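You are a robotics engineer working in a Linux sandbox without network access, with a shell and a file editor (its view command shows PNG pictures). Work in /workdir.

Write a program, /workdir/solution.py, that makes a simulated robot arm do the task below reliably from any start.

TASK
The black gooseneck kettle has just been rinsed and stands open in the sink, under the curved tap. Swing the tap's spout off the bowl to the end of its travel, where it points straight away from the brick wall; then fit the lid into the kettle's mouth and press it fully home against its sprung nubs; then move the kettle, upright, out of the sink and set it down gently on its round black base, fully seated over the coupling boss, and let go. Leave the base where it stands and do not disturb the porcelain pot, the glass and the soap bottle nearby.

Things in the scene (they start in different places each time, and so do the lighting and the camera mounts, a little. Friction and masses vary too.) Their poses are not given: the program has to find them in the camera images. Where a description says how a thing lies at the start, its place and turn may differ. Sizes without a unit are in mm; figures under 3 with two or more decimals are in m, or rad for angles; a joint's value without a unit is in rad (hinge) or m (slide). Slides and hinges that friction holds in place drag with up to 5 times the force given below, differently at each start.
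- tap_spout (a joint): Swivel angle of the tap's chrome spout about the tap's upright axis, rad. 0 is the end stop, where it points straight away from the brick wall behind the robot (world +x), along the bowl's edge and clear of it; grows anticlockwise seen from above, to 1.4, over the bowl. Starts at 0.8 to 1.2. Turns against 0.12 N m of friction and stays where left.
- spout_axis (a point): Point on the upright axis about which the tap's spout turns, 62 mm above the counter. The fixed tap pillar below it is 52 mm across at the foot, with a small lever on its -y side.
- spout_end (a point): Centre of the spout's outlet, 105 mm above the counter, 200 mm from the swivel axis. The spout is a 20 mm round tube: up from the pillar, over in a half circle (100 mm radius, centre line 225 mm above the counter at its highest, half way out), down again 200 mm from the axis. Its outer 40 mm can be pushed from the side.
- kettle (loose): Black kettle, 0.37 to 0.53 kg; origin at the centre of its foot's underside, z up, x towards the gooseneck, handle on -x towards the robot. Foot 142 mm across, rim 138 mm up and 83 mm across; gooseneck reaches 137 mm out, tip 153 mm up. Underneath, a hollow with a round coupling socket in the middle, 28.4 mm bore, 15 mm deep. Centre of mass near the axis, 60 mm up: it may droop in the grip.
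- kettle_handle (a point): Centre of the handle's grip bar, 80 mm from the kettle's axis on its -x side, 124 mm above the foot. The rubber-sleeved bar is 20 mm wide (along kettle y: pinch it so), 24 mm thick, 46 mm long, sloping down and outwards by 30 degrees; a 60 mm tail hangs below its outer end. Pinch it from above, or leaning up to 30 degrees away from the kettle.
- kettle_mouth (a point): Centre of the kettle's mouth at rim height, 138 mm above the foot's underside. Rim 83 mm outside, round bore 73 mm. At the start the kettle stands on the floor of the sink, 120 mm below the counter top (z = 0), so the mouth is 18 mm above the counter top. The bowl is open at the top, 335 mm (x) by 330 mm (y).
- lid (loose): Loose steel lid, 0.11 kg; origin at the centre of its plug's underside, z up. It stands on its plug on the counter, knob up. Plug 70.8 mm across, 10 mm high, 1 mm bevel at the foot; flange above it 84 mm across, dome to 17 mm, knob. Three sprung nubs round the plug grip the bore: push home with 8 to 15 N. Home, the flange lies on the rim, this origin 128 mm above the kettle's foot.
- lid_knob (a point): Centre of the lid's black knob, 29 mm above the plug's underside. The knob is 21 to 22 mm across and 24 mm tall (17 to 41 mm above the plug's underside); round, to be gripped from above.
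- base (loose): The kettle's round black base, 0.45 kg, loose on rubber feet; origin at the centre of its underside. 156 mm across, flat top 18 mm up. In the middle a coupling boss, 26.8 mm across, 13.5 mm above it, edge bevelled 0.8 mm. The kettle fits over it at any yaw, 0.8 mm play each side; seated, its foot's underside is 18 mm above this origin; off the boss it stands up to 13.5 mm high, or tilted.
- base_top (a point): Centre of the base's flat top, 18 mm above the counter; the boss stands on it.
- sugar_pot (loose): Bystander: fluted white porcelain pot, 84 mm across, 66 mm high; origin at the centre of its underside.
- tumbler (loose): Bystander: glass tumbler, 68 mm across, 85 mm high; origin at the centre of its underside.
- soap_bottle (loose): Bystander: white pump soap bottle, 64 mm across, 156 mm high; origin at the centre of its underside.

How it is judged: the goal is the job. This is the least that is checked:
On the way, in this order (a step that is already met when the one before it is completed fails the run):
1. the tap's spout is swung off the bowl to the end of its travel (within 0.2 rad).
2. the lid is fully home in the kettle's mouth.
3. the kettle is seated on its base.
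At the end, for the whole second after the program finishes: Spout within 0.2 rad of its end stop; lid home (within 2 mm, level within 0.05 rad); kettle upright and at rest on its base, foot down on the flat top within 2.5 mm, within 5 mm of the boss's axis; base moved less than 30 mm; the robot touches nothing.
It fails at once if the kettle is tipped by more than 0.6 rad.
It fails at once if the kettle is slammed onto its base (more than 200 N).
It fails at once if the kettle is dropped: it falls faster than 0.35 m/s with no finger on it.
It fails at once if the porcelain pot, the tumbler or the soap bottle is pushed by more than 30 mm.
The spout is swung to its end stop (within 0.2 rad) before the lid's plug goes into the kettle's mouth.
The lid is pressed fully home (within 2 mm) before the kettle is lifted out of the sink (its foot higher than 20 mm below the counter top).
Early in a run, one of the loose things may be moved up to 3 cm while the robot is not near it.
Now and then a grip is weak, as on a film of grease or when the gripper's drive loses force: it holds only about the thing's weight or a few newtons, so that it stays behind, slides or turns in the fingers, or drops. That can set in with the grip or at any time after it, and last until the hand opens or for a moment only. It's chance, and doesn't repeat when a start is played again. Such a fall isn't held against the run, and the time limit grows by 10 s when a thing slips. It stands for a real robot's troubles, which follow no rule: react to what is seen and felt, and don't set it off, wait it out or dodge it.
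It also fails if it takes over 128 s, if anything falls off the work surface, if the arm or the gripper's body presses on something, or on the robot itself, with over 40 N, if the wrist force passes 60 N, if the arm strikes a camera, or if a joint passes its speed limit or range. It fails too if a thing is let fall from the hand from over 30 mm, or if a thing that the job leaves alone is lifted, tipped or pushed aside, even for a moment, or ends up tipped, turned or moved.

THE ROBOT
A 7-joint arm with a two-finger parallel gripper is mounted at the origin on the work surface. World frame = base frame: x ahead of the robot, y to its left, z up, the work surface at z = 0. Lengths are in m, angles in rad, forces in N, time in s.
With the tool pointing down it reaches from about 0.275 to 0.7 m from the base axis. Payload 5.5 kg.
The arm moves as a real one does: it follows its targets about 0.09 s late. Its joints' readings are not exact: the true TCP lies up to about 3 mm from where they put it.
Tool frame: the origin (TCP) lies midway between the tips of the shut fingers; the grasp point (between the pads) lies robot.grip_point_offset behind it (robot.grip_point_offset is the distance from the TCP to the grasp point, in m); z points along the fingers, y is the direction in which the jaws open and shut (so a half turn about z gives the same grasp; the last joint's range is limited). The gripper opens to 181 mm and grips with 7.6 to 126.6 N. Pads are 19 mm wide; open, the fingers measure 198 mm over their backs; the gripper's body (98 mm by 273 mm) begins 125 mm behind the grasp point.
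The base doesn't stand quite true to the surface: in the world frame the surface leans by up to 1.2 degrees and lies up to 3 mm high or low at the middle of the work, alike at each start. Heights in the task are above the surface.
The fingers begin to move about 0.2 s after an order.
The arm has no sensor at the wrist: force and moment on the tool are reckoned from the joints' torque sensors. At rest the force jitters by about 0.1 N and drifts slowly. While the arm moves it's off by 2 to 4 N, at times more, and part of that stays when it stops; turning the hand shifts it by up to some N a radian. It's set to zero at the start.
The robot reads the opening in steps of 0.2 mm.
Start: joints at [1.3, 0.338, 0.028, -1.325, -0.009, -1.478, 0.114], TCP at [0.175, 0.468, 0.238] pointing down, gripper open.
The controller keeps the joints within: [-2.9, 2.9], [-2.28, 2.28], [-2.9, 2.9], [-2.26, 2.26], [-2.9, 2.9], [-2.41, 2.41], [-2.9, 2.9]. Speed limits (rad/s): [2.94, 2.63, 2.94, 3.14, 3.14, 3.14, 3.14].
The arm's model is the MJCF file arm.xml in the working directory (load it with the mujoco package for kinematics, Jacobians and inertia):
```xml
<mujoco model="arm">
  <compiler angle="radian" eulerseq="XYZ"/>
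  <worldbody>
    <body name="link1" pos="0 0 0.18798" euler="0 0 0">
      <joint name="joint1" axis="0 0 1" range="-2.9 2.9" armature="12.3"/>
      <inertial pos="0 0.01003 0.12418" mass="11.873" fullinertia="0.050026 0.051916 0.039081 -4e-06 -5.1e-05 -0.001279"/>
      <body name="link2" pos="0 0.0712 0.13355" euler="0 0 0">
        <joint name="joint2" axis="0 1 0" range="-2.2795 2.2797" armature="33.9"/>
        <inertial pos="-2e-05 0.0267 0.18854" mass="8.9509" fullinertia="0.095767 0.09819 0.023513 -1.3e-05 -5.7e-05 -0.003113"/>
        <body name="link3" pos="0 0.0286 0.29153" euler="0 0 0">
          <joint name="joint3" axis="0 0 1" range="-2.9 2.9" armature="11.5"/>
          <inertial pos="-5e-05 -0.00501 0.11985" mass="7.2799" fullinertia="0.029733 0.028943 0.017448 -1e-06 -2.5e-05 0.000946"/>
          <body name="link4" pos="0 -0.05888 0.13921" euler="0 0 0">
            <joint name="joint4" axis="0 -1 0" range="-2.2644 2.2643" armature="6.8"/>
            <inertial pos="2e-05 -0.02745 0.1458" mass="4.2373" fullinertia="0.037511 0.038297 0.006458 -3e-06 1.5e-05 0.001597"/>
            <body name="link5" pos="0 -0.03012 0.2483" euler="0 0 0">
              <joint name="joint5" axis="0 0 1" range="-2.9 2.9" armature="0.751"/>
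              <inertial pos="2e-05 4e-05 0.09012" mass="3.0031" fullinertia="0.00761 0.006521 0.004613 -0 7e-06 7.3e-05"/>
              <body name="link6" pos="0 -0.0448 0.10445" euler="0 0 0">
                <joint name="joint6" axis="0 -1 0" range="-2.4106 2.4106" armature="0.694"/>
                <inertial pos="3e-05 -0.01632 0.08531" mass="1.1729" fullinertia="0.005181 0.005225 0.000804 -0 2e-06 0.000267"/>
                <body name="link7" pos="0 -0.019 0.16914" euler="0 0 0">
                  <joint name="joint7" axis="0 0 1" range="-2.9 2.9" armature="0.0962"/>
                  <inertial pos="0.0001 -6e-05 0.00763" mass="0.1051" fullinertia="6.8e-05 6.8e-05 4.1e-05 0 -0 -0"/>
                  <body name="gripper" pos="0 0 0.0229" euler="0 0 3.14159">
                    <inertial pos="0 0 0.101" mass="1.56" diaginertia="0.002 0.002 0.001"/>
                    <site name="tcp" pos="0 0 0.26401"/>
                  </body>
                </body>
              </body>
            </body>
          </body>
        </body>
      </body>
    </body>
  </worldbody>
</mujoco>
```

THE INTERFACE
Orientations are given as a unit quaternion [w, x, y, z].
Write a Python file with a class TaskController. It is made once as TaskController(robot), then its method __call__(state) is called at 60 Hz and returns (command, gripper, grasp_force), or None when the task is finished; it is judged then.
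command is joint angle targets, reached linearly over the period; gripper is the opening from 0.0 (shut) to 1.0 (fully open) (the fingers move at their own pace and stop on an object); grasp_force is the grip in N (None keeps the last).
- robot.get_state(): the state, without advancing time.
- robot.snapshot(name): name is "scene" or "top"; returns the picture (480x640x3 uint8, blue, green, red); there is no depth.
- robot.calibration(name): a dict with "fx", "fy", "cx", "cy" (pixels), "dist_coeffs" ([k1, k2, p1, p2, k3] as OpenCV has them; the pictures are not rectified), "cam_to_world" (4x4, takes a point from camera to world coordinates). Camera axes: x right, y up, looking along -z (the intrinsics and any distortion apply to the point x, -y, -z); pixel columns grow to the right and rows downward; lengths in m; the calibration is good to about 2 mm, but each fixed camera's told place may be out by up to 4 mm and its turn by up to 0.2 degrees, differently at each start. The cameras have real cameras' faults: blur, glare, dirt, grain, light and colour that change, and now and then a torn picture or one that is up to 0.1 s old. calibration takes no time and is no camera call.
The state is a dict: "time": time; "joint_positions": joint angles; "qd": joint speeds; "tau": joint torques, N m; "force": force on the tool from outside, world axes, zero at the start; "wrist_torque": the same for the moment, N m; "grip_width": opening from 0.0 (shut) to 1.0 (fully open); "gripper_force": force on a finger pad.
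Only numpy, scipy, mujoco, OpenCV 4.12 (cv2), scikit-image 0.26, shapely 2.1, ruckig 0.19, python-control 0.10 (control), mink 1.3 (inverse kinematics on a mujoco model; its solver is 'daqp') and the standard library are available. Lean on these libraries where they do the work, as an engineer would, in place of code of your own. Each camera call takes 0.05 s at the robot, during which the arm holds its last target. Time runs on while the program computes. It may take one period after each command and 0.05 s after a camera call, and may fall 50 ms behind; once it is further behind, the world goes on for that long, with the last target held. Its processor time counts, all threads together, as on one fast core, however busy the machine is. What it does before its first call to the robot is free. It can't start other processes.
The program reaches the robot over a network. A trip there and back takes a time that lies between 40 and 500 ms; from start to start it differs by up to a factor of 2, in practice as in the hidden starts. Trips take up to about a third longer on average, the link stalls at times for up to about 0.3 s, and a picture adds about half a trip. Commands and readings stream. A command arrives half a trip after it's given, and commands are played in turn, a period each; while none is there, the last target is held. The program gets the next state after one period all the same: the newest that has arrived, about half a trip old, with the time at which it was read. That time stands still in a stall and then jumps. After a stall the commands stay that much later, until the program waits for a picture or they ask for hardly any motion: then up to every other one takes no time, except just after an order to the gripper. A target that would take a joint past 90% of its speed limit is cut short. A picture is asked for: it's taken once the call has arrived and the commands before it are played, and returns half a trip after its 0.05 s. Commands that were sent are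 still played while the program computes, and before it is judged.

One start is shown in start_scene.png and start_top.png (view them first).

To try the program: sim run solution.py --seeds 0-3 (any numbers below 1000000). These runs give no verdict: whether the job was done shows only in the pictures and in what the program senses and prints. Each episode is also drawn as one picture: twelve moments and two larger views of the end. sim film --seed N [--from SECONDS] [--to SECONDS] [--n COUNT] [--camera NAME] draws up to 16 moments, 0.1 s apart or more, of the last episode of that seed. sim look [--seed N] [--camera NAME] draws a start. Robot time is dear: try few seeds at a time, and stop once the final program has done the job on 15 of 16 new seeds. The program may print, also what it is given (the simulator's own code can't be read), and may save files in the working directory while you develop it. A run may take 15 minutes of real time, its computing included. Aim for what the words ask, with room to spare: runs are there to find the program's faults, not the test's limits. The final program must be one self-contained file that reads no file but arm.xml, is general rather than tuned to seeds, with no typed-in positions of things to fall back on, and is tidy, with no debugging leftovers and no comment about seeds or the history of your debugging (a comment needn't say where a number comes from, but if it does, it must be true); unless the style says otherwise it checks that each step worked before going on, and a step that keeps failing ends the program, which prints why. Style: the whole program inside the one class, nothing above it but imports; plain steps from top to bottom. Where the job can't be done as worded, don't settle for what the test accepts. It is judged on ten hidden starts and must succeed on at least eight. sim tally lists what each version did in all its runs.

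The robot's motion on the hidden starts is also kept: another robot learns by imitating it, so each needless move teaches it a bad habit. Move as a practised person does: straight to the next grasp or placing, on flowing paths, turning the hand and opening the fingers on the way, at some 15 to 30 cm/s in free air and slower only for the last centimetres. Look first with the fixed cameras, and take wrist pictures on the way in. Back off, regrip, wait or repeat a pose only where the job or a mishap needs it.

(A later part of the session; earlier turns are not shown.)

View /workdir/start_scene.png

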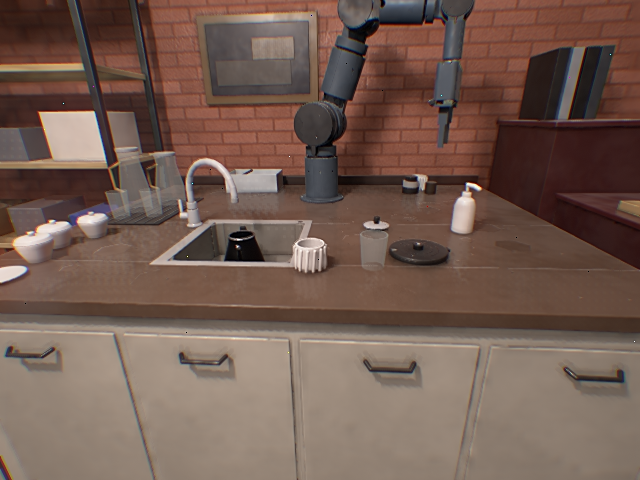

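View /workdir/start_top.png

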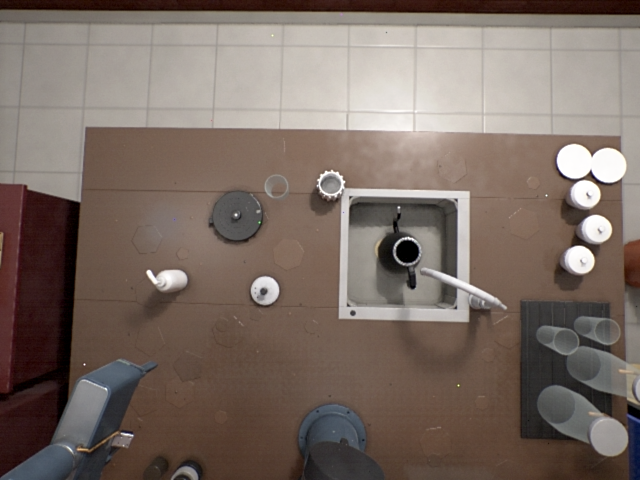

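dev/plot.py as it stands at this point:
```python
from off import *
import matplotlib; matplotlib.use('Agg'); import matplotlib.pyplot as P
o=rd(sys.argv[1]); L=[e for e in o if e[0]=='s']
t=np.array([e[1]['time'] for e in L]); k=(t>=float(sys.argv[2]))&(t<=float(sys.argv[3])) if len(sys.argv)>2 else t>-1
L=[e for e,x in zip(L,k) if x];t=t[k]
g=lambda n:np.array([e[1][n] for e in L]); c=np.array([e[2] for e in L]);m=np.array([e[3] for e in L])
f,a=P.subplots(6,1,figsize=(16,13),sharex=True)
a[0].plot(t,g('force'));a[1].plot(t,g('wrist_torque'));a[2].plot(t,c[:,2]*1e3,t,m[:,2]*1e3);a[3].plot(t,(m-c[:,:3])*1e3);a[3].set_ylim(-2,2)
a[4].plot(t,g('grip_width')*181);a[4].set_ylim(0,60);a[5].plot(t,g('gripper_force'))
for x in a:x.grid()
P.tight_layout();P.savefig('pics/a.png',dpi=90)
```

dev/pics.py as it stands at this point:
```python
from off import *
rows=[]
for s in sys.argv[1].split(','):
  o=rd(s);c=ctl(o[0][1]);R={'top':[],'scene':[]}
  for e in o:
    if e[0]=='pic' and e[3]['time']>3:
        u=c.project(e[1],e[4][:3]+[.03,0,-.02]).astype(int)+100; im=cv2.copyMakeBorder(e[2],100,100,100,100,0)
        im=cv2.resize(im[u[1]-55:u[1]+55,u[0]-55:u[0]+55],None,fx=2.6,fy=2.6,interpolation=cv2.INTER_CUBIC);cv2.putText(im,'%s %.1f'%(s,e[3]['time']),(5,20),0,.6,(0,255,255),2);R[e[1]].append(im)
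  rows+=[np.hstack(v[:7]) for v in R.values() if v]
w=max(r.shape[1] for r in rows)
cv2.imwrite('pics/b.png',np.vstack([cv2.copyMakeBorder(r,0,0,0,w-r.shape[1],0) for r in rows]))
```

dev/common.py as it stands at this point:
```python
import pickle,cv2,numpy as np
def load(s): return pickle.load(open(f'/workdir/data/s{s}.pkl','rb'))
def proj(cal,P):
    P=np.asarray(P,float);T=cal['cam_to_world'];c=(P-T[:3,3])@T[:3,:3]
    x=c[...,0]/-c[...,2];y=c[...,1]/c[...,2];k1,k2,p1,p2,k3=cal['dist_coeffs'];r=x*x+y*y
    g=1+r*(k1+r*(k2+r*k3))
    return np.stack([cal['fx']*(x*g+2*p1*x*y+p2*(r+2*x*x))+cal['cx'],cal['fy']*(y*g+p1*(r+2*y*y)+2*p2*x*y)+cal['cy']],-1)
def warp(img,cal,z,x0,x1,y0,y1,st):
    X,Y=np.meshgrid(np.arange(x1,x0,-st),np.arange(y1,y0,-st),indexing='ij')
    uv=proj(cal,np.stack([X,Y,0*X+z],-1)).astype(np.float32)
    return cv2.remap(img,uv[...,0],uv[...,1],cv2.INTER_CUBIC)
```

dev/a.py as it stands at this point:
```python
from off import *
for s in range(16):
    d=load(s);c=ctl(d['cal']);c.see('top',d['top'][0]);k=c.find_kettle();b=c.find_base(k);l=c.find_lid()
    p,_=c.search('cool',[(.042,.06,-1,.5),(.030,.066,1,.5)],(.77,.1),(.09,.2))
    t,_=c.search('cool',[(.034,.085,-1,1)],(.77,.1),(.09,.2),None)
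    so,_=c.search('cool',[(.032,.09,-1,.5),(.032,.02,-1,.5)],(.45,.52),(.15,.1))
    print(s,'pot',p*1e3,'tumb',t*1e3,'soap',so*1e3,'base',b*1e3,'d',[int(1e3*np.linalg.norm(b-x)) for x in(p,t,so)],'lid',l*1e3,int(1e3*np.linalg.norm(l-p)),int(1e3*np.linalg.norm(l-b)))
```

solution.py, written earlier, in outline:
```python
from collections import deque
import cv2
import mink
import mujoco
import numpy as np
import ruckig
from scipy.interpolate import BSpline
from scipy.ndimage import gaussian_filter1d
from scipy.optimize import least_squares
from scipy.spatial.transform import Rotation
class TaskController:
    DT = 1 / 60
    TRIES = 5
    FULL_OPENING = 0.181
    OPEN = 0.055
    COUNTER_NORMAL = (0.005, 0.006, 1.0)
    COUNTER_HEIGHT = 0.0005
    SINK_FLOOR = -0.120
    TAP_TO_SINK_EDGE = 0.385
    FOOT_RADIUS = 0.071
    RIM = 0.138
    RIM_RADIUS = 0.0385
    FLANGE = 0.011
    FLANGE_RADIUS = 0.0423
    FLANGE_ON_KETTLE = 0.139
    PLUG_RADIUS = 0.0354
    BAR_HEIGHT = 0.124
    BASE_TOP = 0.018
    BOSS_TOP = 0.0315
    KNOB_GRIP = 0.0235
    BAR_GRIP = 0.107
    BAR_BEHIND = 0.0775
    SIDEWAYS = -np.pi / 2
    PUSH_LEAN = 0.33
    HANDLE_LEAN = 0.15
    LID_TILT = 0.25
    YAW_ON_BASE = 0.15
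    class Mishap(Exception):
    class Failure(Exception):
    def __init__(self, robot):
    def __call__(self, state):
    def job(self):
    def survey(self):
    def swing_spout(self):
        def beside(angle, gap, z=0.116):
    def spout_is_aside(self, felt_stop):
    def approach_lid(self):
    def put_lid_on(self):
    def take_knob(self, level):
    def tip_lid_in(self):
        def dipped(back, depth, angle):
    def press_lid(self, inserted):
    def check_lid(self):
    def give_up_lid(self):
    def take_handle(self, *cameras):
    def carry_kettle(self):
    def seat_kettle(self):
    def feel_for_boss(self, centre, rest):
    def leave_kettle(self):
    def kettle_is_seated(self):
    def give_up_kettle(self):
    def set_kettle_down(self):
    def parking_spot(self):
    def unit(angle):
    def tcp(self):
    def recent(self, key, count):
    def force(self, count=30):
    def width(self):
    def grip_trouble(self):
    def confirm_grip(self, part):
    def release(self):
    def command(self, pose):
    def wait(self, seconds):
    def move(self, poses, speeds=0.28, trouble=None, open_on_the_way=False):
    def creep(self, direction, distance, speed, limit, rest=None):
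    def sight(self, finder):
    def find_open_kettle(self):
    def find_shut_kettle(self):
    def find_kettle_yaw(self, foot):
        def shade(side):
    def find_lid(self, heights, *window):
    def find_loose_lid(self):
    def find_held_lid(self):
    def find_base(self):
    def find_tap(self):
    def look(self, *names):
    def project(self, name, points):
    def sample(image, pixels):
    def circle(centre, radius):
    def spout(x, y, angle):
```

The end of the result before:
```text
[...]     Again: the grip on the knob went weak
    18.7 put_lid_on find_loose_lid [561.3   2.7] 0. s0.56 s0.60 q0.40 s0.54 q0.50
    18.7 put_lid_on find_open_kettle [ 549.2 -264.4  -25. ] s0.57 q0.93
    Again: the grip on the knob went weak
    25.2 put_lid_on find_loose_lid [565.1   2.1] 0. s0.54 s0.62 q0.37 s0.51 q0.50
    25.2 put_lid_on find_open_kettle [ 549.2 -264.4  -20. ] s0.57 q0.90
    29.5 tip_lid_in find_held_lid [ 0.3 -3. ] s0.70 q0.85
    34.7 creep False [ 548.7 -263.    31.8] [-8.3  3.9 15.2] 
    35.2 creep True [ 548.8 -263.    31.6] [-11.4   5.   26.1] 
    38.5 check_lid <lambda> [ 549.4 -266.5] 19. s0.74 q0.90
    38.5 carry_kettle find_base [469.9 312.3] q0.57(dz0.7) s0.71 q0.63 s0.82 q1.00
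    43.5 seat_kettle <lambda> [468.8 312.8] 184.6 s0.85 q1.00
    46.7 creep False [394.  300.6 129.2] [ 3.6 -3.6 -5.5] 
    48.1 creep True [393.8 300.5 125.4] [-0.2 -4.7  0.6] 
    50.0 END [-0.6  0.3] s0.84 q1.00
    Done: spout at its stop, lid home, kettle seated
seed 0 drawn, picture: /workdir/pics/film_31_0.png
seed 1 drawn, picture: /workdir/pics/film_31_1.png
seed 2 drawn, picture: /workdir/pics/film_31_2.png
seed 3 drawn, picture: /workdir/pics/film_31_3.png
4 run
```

```bash
cd /workdir; python dev/plot.py 3 10 40; cp pics/a.png pics/c.png; python dev/plot.py 2 12 100; python dev/pics.py 2,3
```

View /workdir/pics/c.png

View /workdir/pics/a.png

View /workdir/pics/b.png

View /workdir/pics/film_31_2.png

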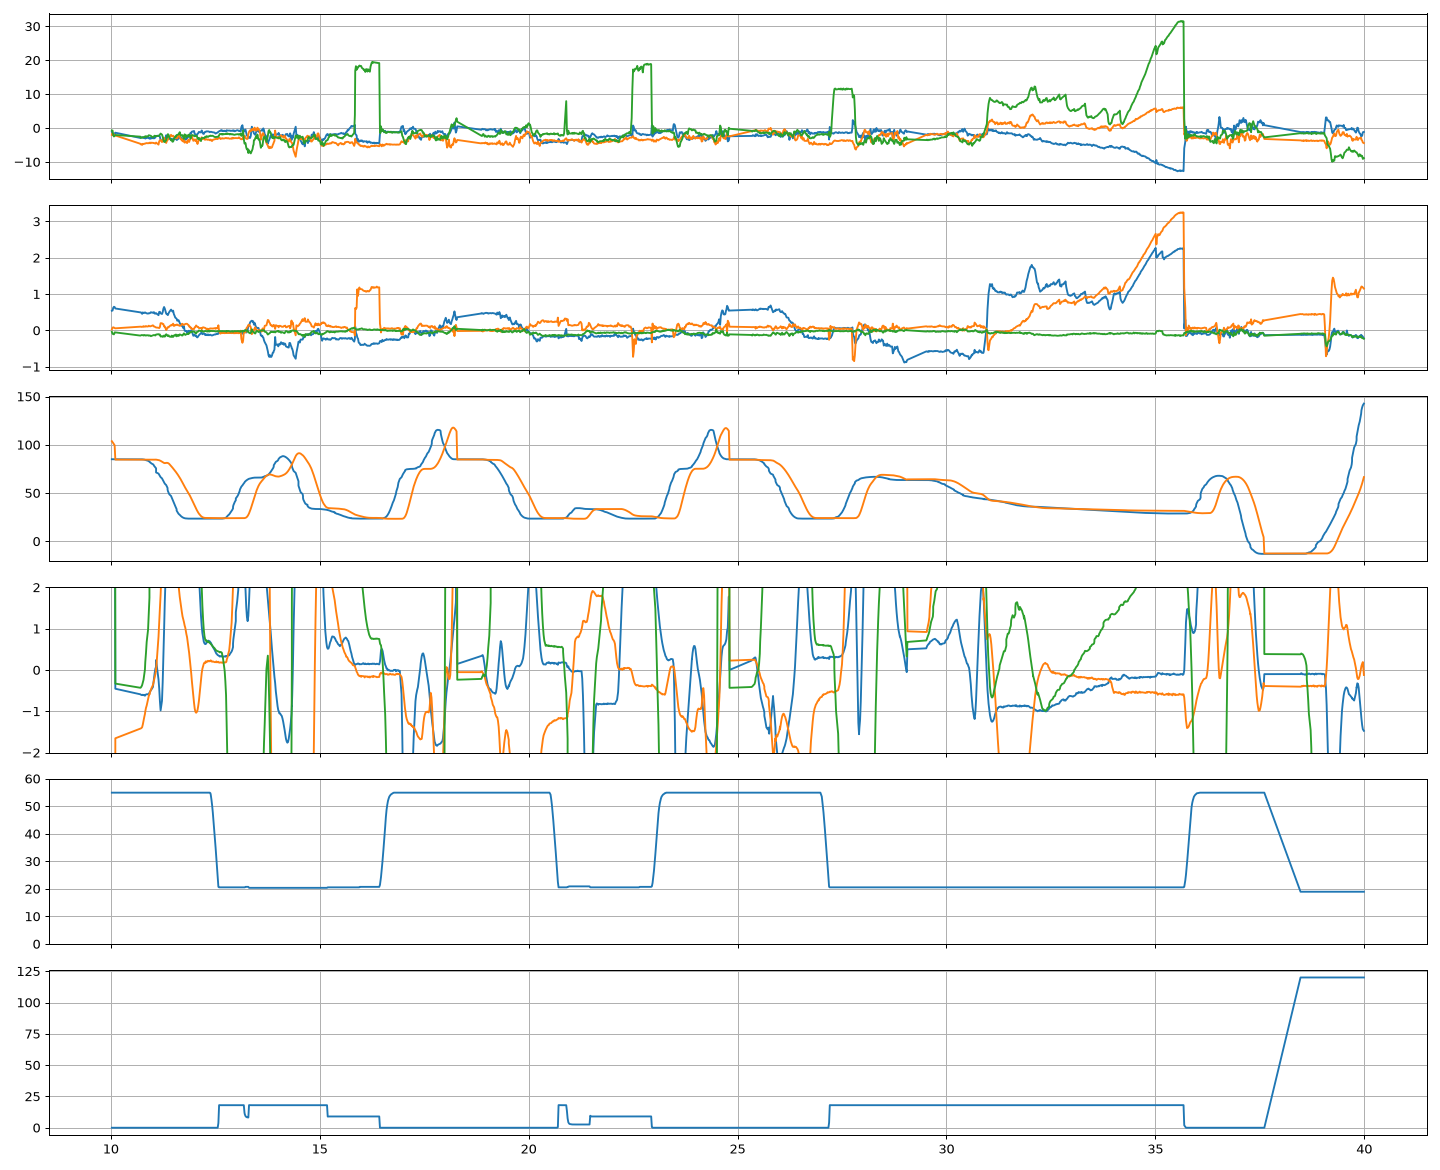

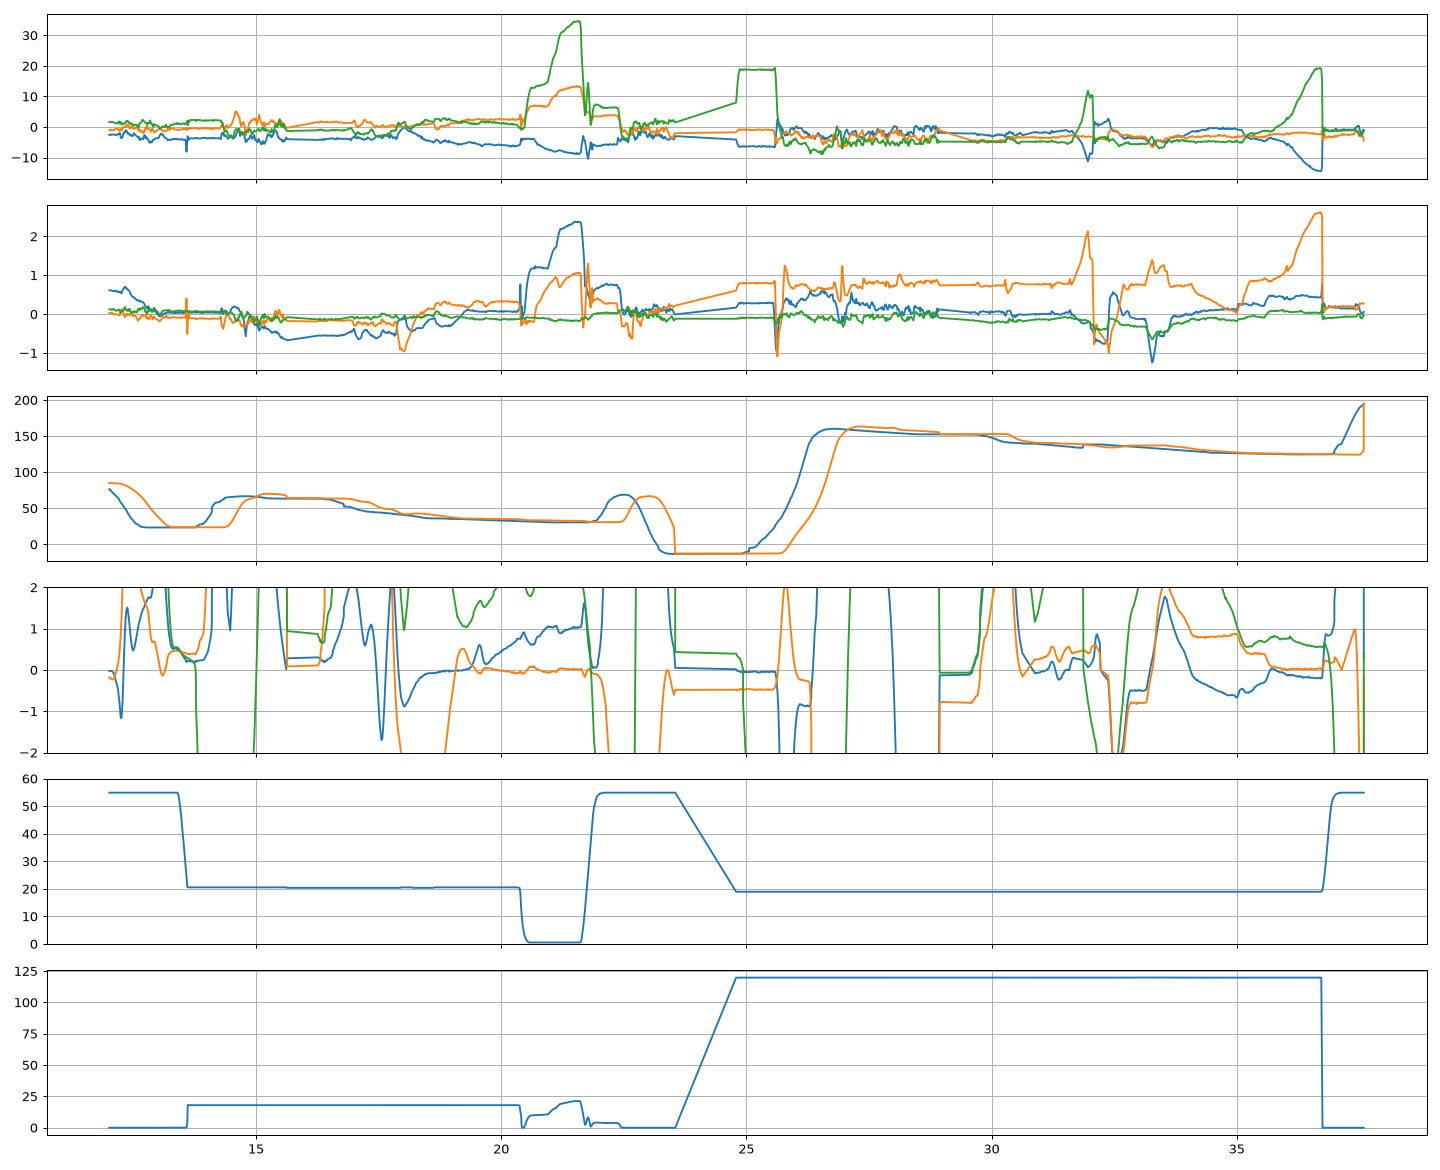

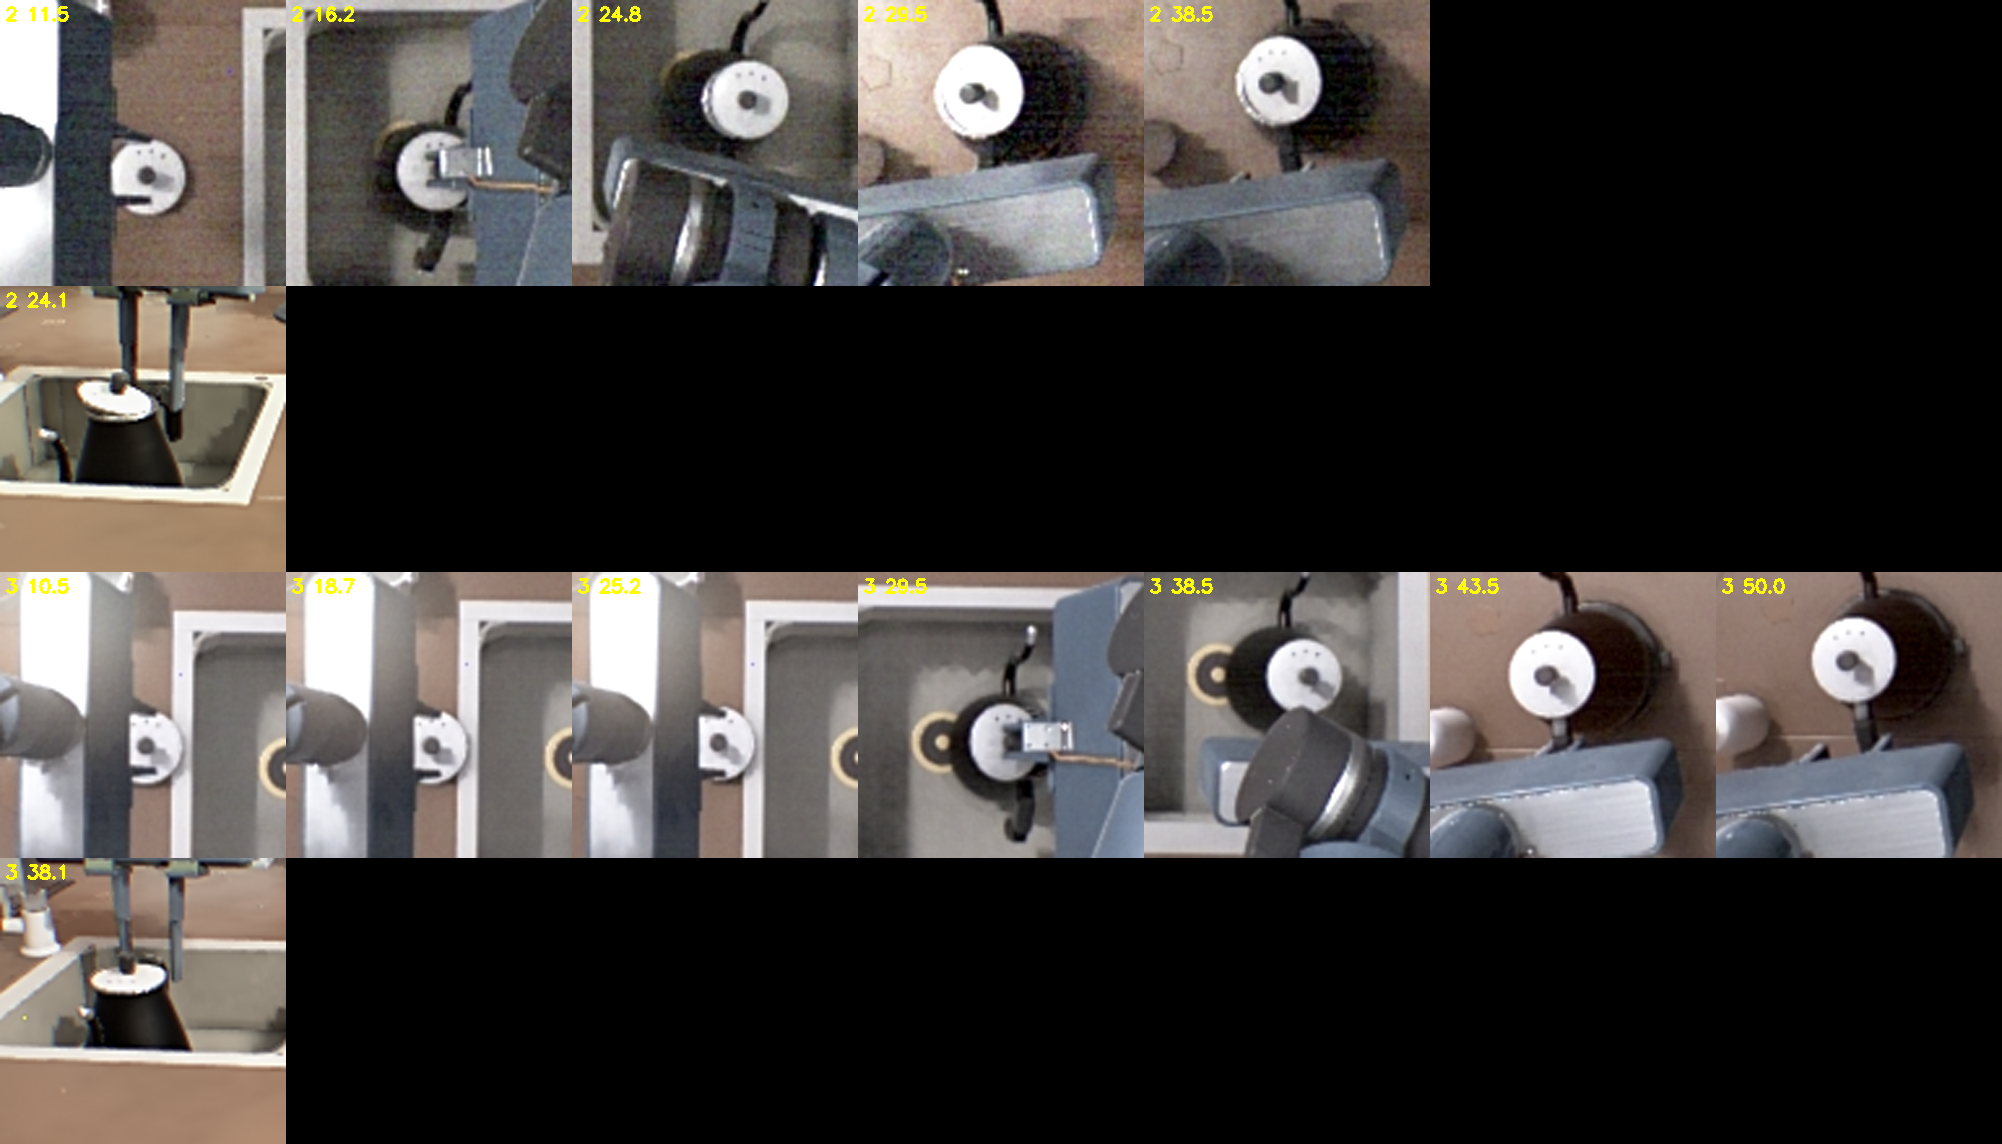

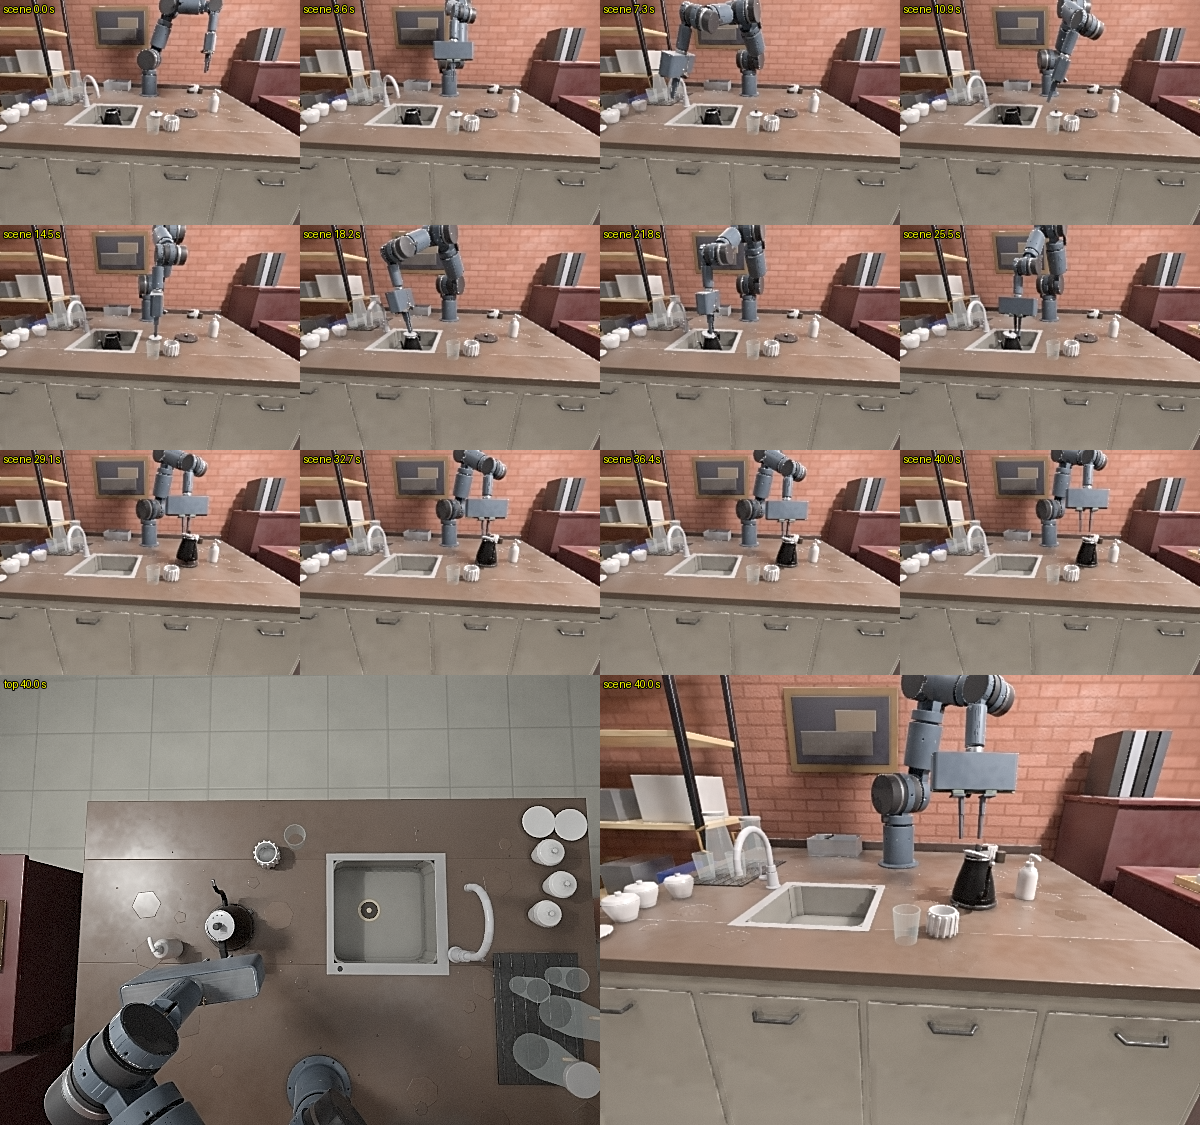

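```bash
cd /workdir; mkdir -p data/keep; for s in 0 1 2 3 7; do cp data/r$s.pkl data/keep/a$s.pkl; done
cat >> dev/off.py <<'E'
E
cat > dev/off.py <<'E'
import sys; sys.path.insert(0,'/workdir')
from common import *
from solution import TaskController
np.set_printoptions(suppress=True,precision=1,linewidth=200)
class Fake:
    def __init__(s,cal): s.cal=cal; s.pic={}
    def calibration(s,n): return s.cal[n]
    def snapshot(s,n): return s.pic[n]
    def get_state(s): return dict(joint_positions=np.array([1.3, 0.338, 0.028, -1.325, -0.009, -1.478, 0.114]),time=0)
class C(TaskController):
    def see(s,n,p): s.robot.pic[n]=p; s.look(n)
def ctl(cal): return C(Fake(cal))
def rd(s):
    f=open(s if str(s).endswith('pkl') else f'/workdir/data/r{s}.pkl','rb');o=[]
    while 1:
        try:o.append(pickle.load(f))
        except Exception: return o
E
cat > dev/a.py <<'E'
from off import *
import glob,time
from scipy.spatial.transform import Rotation
def side(c,x,y,z):
    dy,dz,roll=np.reshape(np.meshgrid(np.arange(-.012,.0121,.001),np.arange(-.004,.0141,.001),np.arange(-.3,.31,.03)),(3,-1,1))
    a=c.circle(0,.0425)[::2]
    px=c.project('scene',np.stack([x+a[:,0]+0*dy,y+dy+a[:,1]*np.cos(roll),z+dz+a[:,1]*np.sin(roll)],-1))
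    n=(np.roll(px,-1,1)-np.roll(px,1,1))[...,::-1]*[1,-1]; n/=np.linalg.norm(n,axis=-1,keepdims=True); n*=np.sign(np.sum((px[0]-px[0].mean(0))*n[0]))
    im=c.pictures['scene']['cool']; e=c.sample(im,px-.8*n)-c.sample(im,px+.8*n)
    sc=np.tanh(e/np.percentile(abs(e),90)).mean(1); i=sc.argmax()
    home=(abs(dz[:,0])<.0021)&(abs(roll[:,0])<.04)
    return np.r_[dy[i],dz[i],roll[i]]*1e3,'%.2f home %.2f'%(sc[i],sc[home].max())
for f in sorted(glob.glob('data/keep/*.pkl')):
    o=rd(f);c=ctl(o[0][1]);P=[e for e in o if e[0]=='pic']
    c.see('top',P[0][2]);c.see('scene',P[1][2]);c.survey()
    for i,e in enumerate(P):
      if e[1]=='scene' and e[4][2]<0:
        c.see('scene',e[2]);c.see('top',P[i+1][2] if f[-5]!='7' else P[i-1][2])
        seen,_=c.find_lid([.019],c.kettle[:2],.02)
        k,q=c.fit([("top","cool","dark",lambda p:c.circle([p[0],p[1],.019+.021],p[2]))],[*seen,.012],(2,1,1))
        t=time.time()
        print(f,(seen-c.kettle[:2])*1e3,'knob',(k-[*seen,0])*1e3,*side(c,seen[0],c.rim_from_side[0],c.rim_from_side[1]+.003),round(time.time()-t,3))
for s in range(16):
    d=load(s);c=ctl(d['cal']);c.see('top',d['top'][0]);c.see('scene',d['scene'][0]);c.survey();seen=c.lid
    k,q=c.fit([("top","cool","dark",lambda p:c.circle([p[0],p[1],.011+.021],p[2]))],[*seen,.012],(2,1,1))
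    print(s,'knob',(k-[*seen,0])*1e3,*side(c,seen[0],seen[1]+2*c.shift[1],c.rim_from_side[1]-.018+.013))
E
python dev/a.py
```

```text
data/keep/a0.pkl [-0.  -0.8] knob [ 0.  -1.1 10.9] [ -1.  -1. -60.] 0.67 home 0.66 0.03
data/keep/a1.pkl [-1.2  0.2] knob [-0.2 -1.  11. ] [-3.  0. -0.] 0.73 home 0.73 0.033
data/keep/a2.pkl [ 4.4 -9.9] knob [-1.5  6.6 10.4] [  -2.    8. -270.] 0.67 home 0.27 0.033
data/keep/a3.pkl [ 0.2 -2.4] knob [-0.7 -0.7 11. ] [ -1.  -1. -30.] 0.69 home 0.69 0.031
data/keep/a7.pkl [ 0.2 -1.1] knob [-1.1 -0.9 11. ] [  1.  -1. -30.] 0.71 home 0.71 0.037
data/keep/a7.pkl [-0.1 -0.3] knob [-0.9 -0.3 11. ] [  2.  -1. -30.] 0.70 home 0.70 0.031
0 knob [ 0.5 -0.6 10.2] [ -4.  10. 210.] 0.54 home 0.30
1 knob [ 0.3 -0.2  9.9] [ 2.  1. -0.] 0.75 home 0.75
2 knob [ 0.1 -0.2 10. ] [-1.  0. -0.] 0.75 home 0.75
3 knob [-0.5 -1.   9.7] [ 1.  0. 30.] 0.56 home 0.56
4 knob [ 0.2 -0.1  9.6] [ 1.  0. -0.] 0.71 home 0.71
5 knob [-0.2 -0.2  9.9] [ 2.  0. -0.] 0.74 home 0.74
6 knob [1.  0.5 9.5] [ 0.  1. -0.] 0.69 home 0.69
7 knob [-1.  -0.2 10.5] [ 2. -1. -0.] 0.76 home 0.76
8 knob [0.2 0.8 9.9] [ 0. -1. -0.] 0.69 home 0.69
9 knob [ 0.7 -1.3  8.8] [-3.  1. -0.] 0.76 home 0.76
10 knob [ 0.3 -0.3 10. ] [ 2.  0. -0.] 0.74 home 0.74
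11 knob [0.2 0.1 8.2] [ 3.  0. -0.] 0.77 home 0.77
12 knob [-0.2  0.2 10.3] [ 0. -2. 30.] 0.76 home 0.76
13 knob [-0.4 -0.3 10.2] [-3. -2. -0.] 0.77 home 0.77
14 knob [-1.1  0.6  9.7] [ 0.  1. -0.] 0.75 home 0.75
15 knob [-0.4  0.4 10.4] [-1. -1. -0.] 0.74 home 0.74
```

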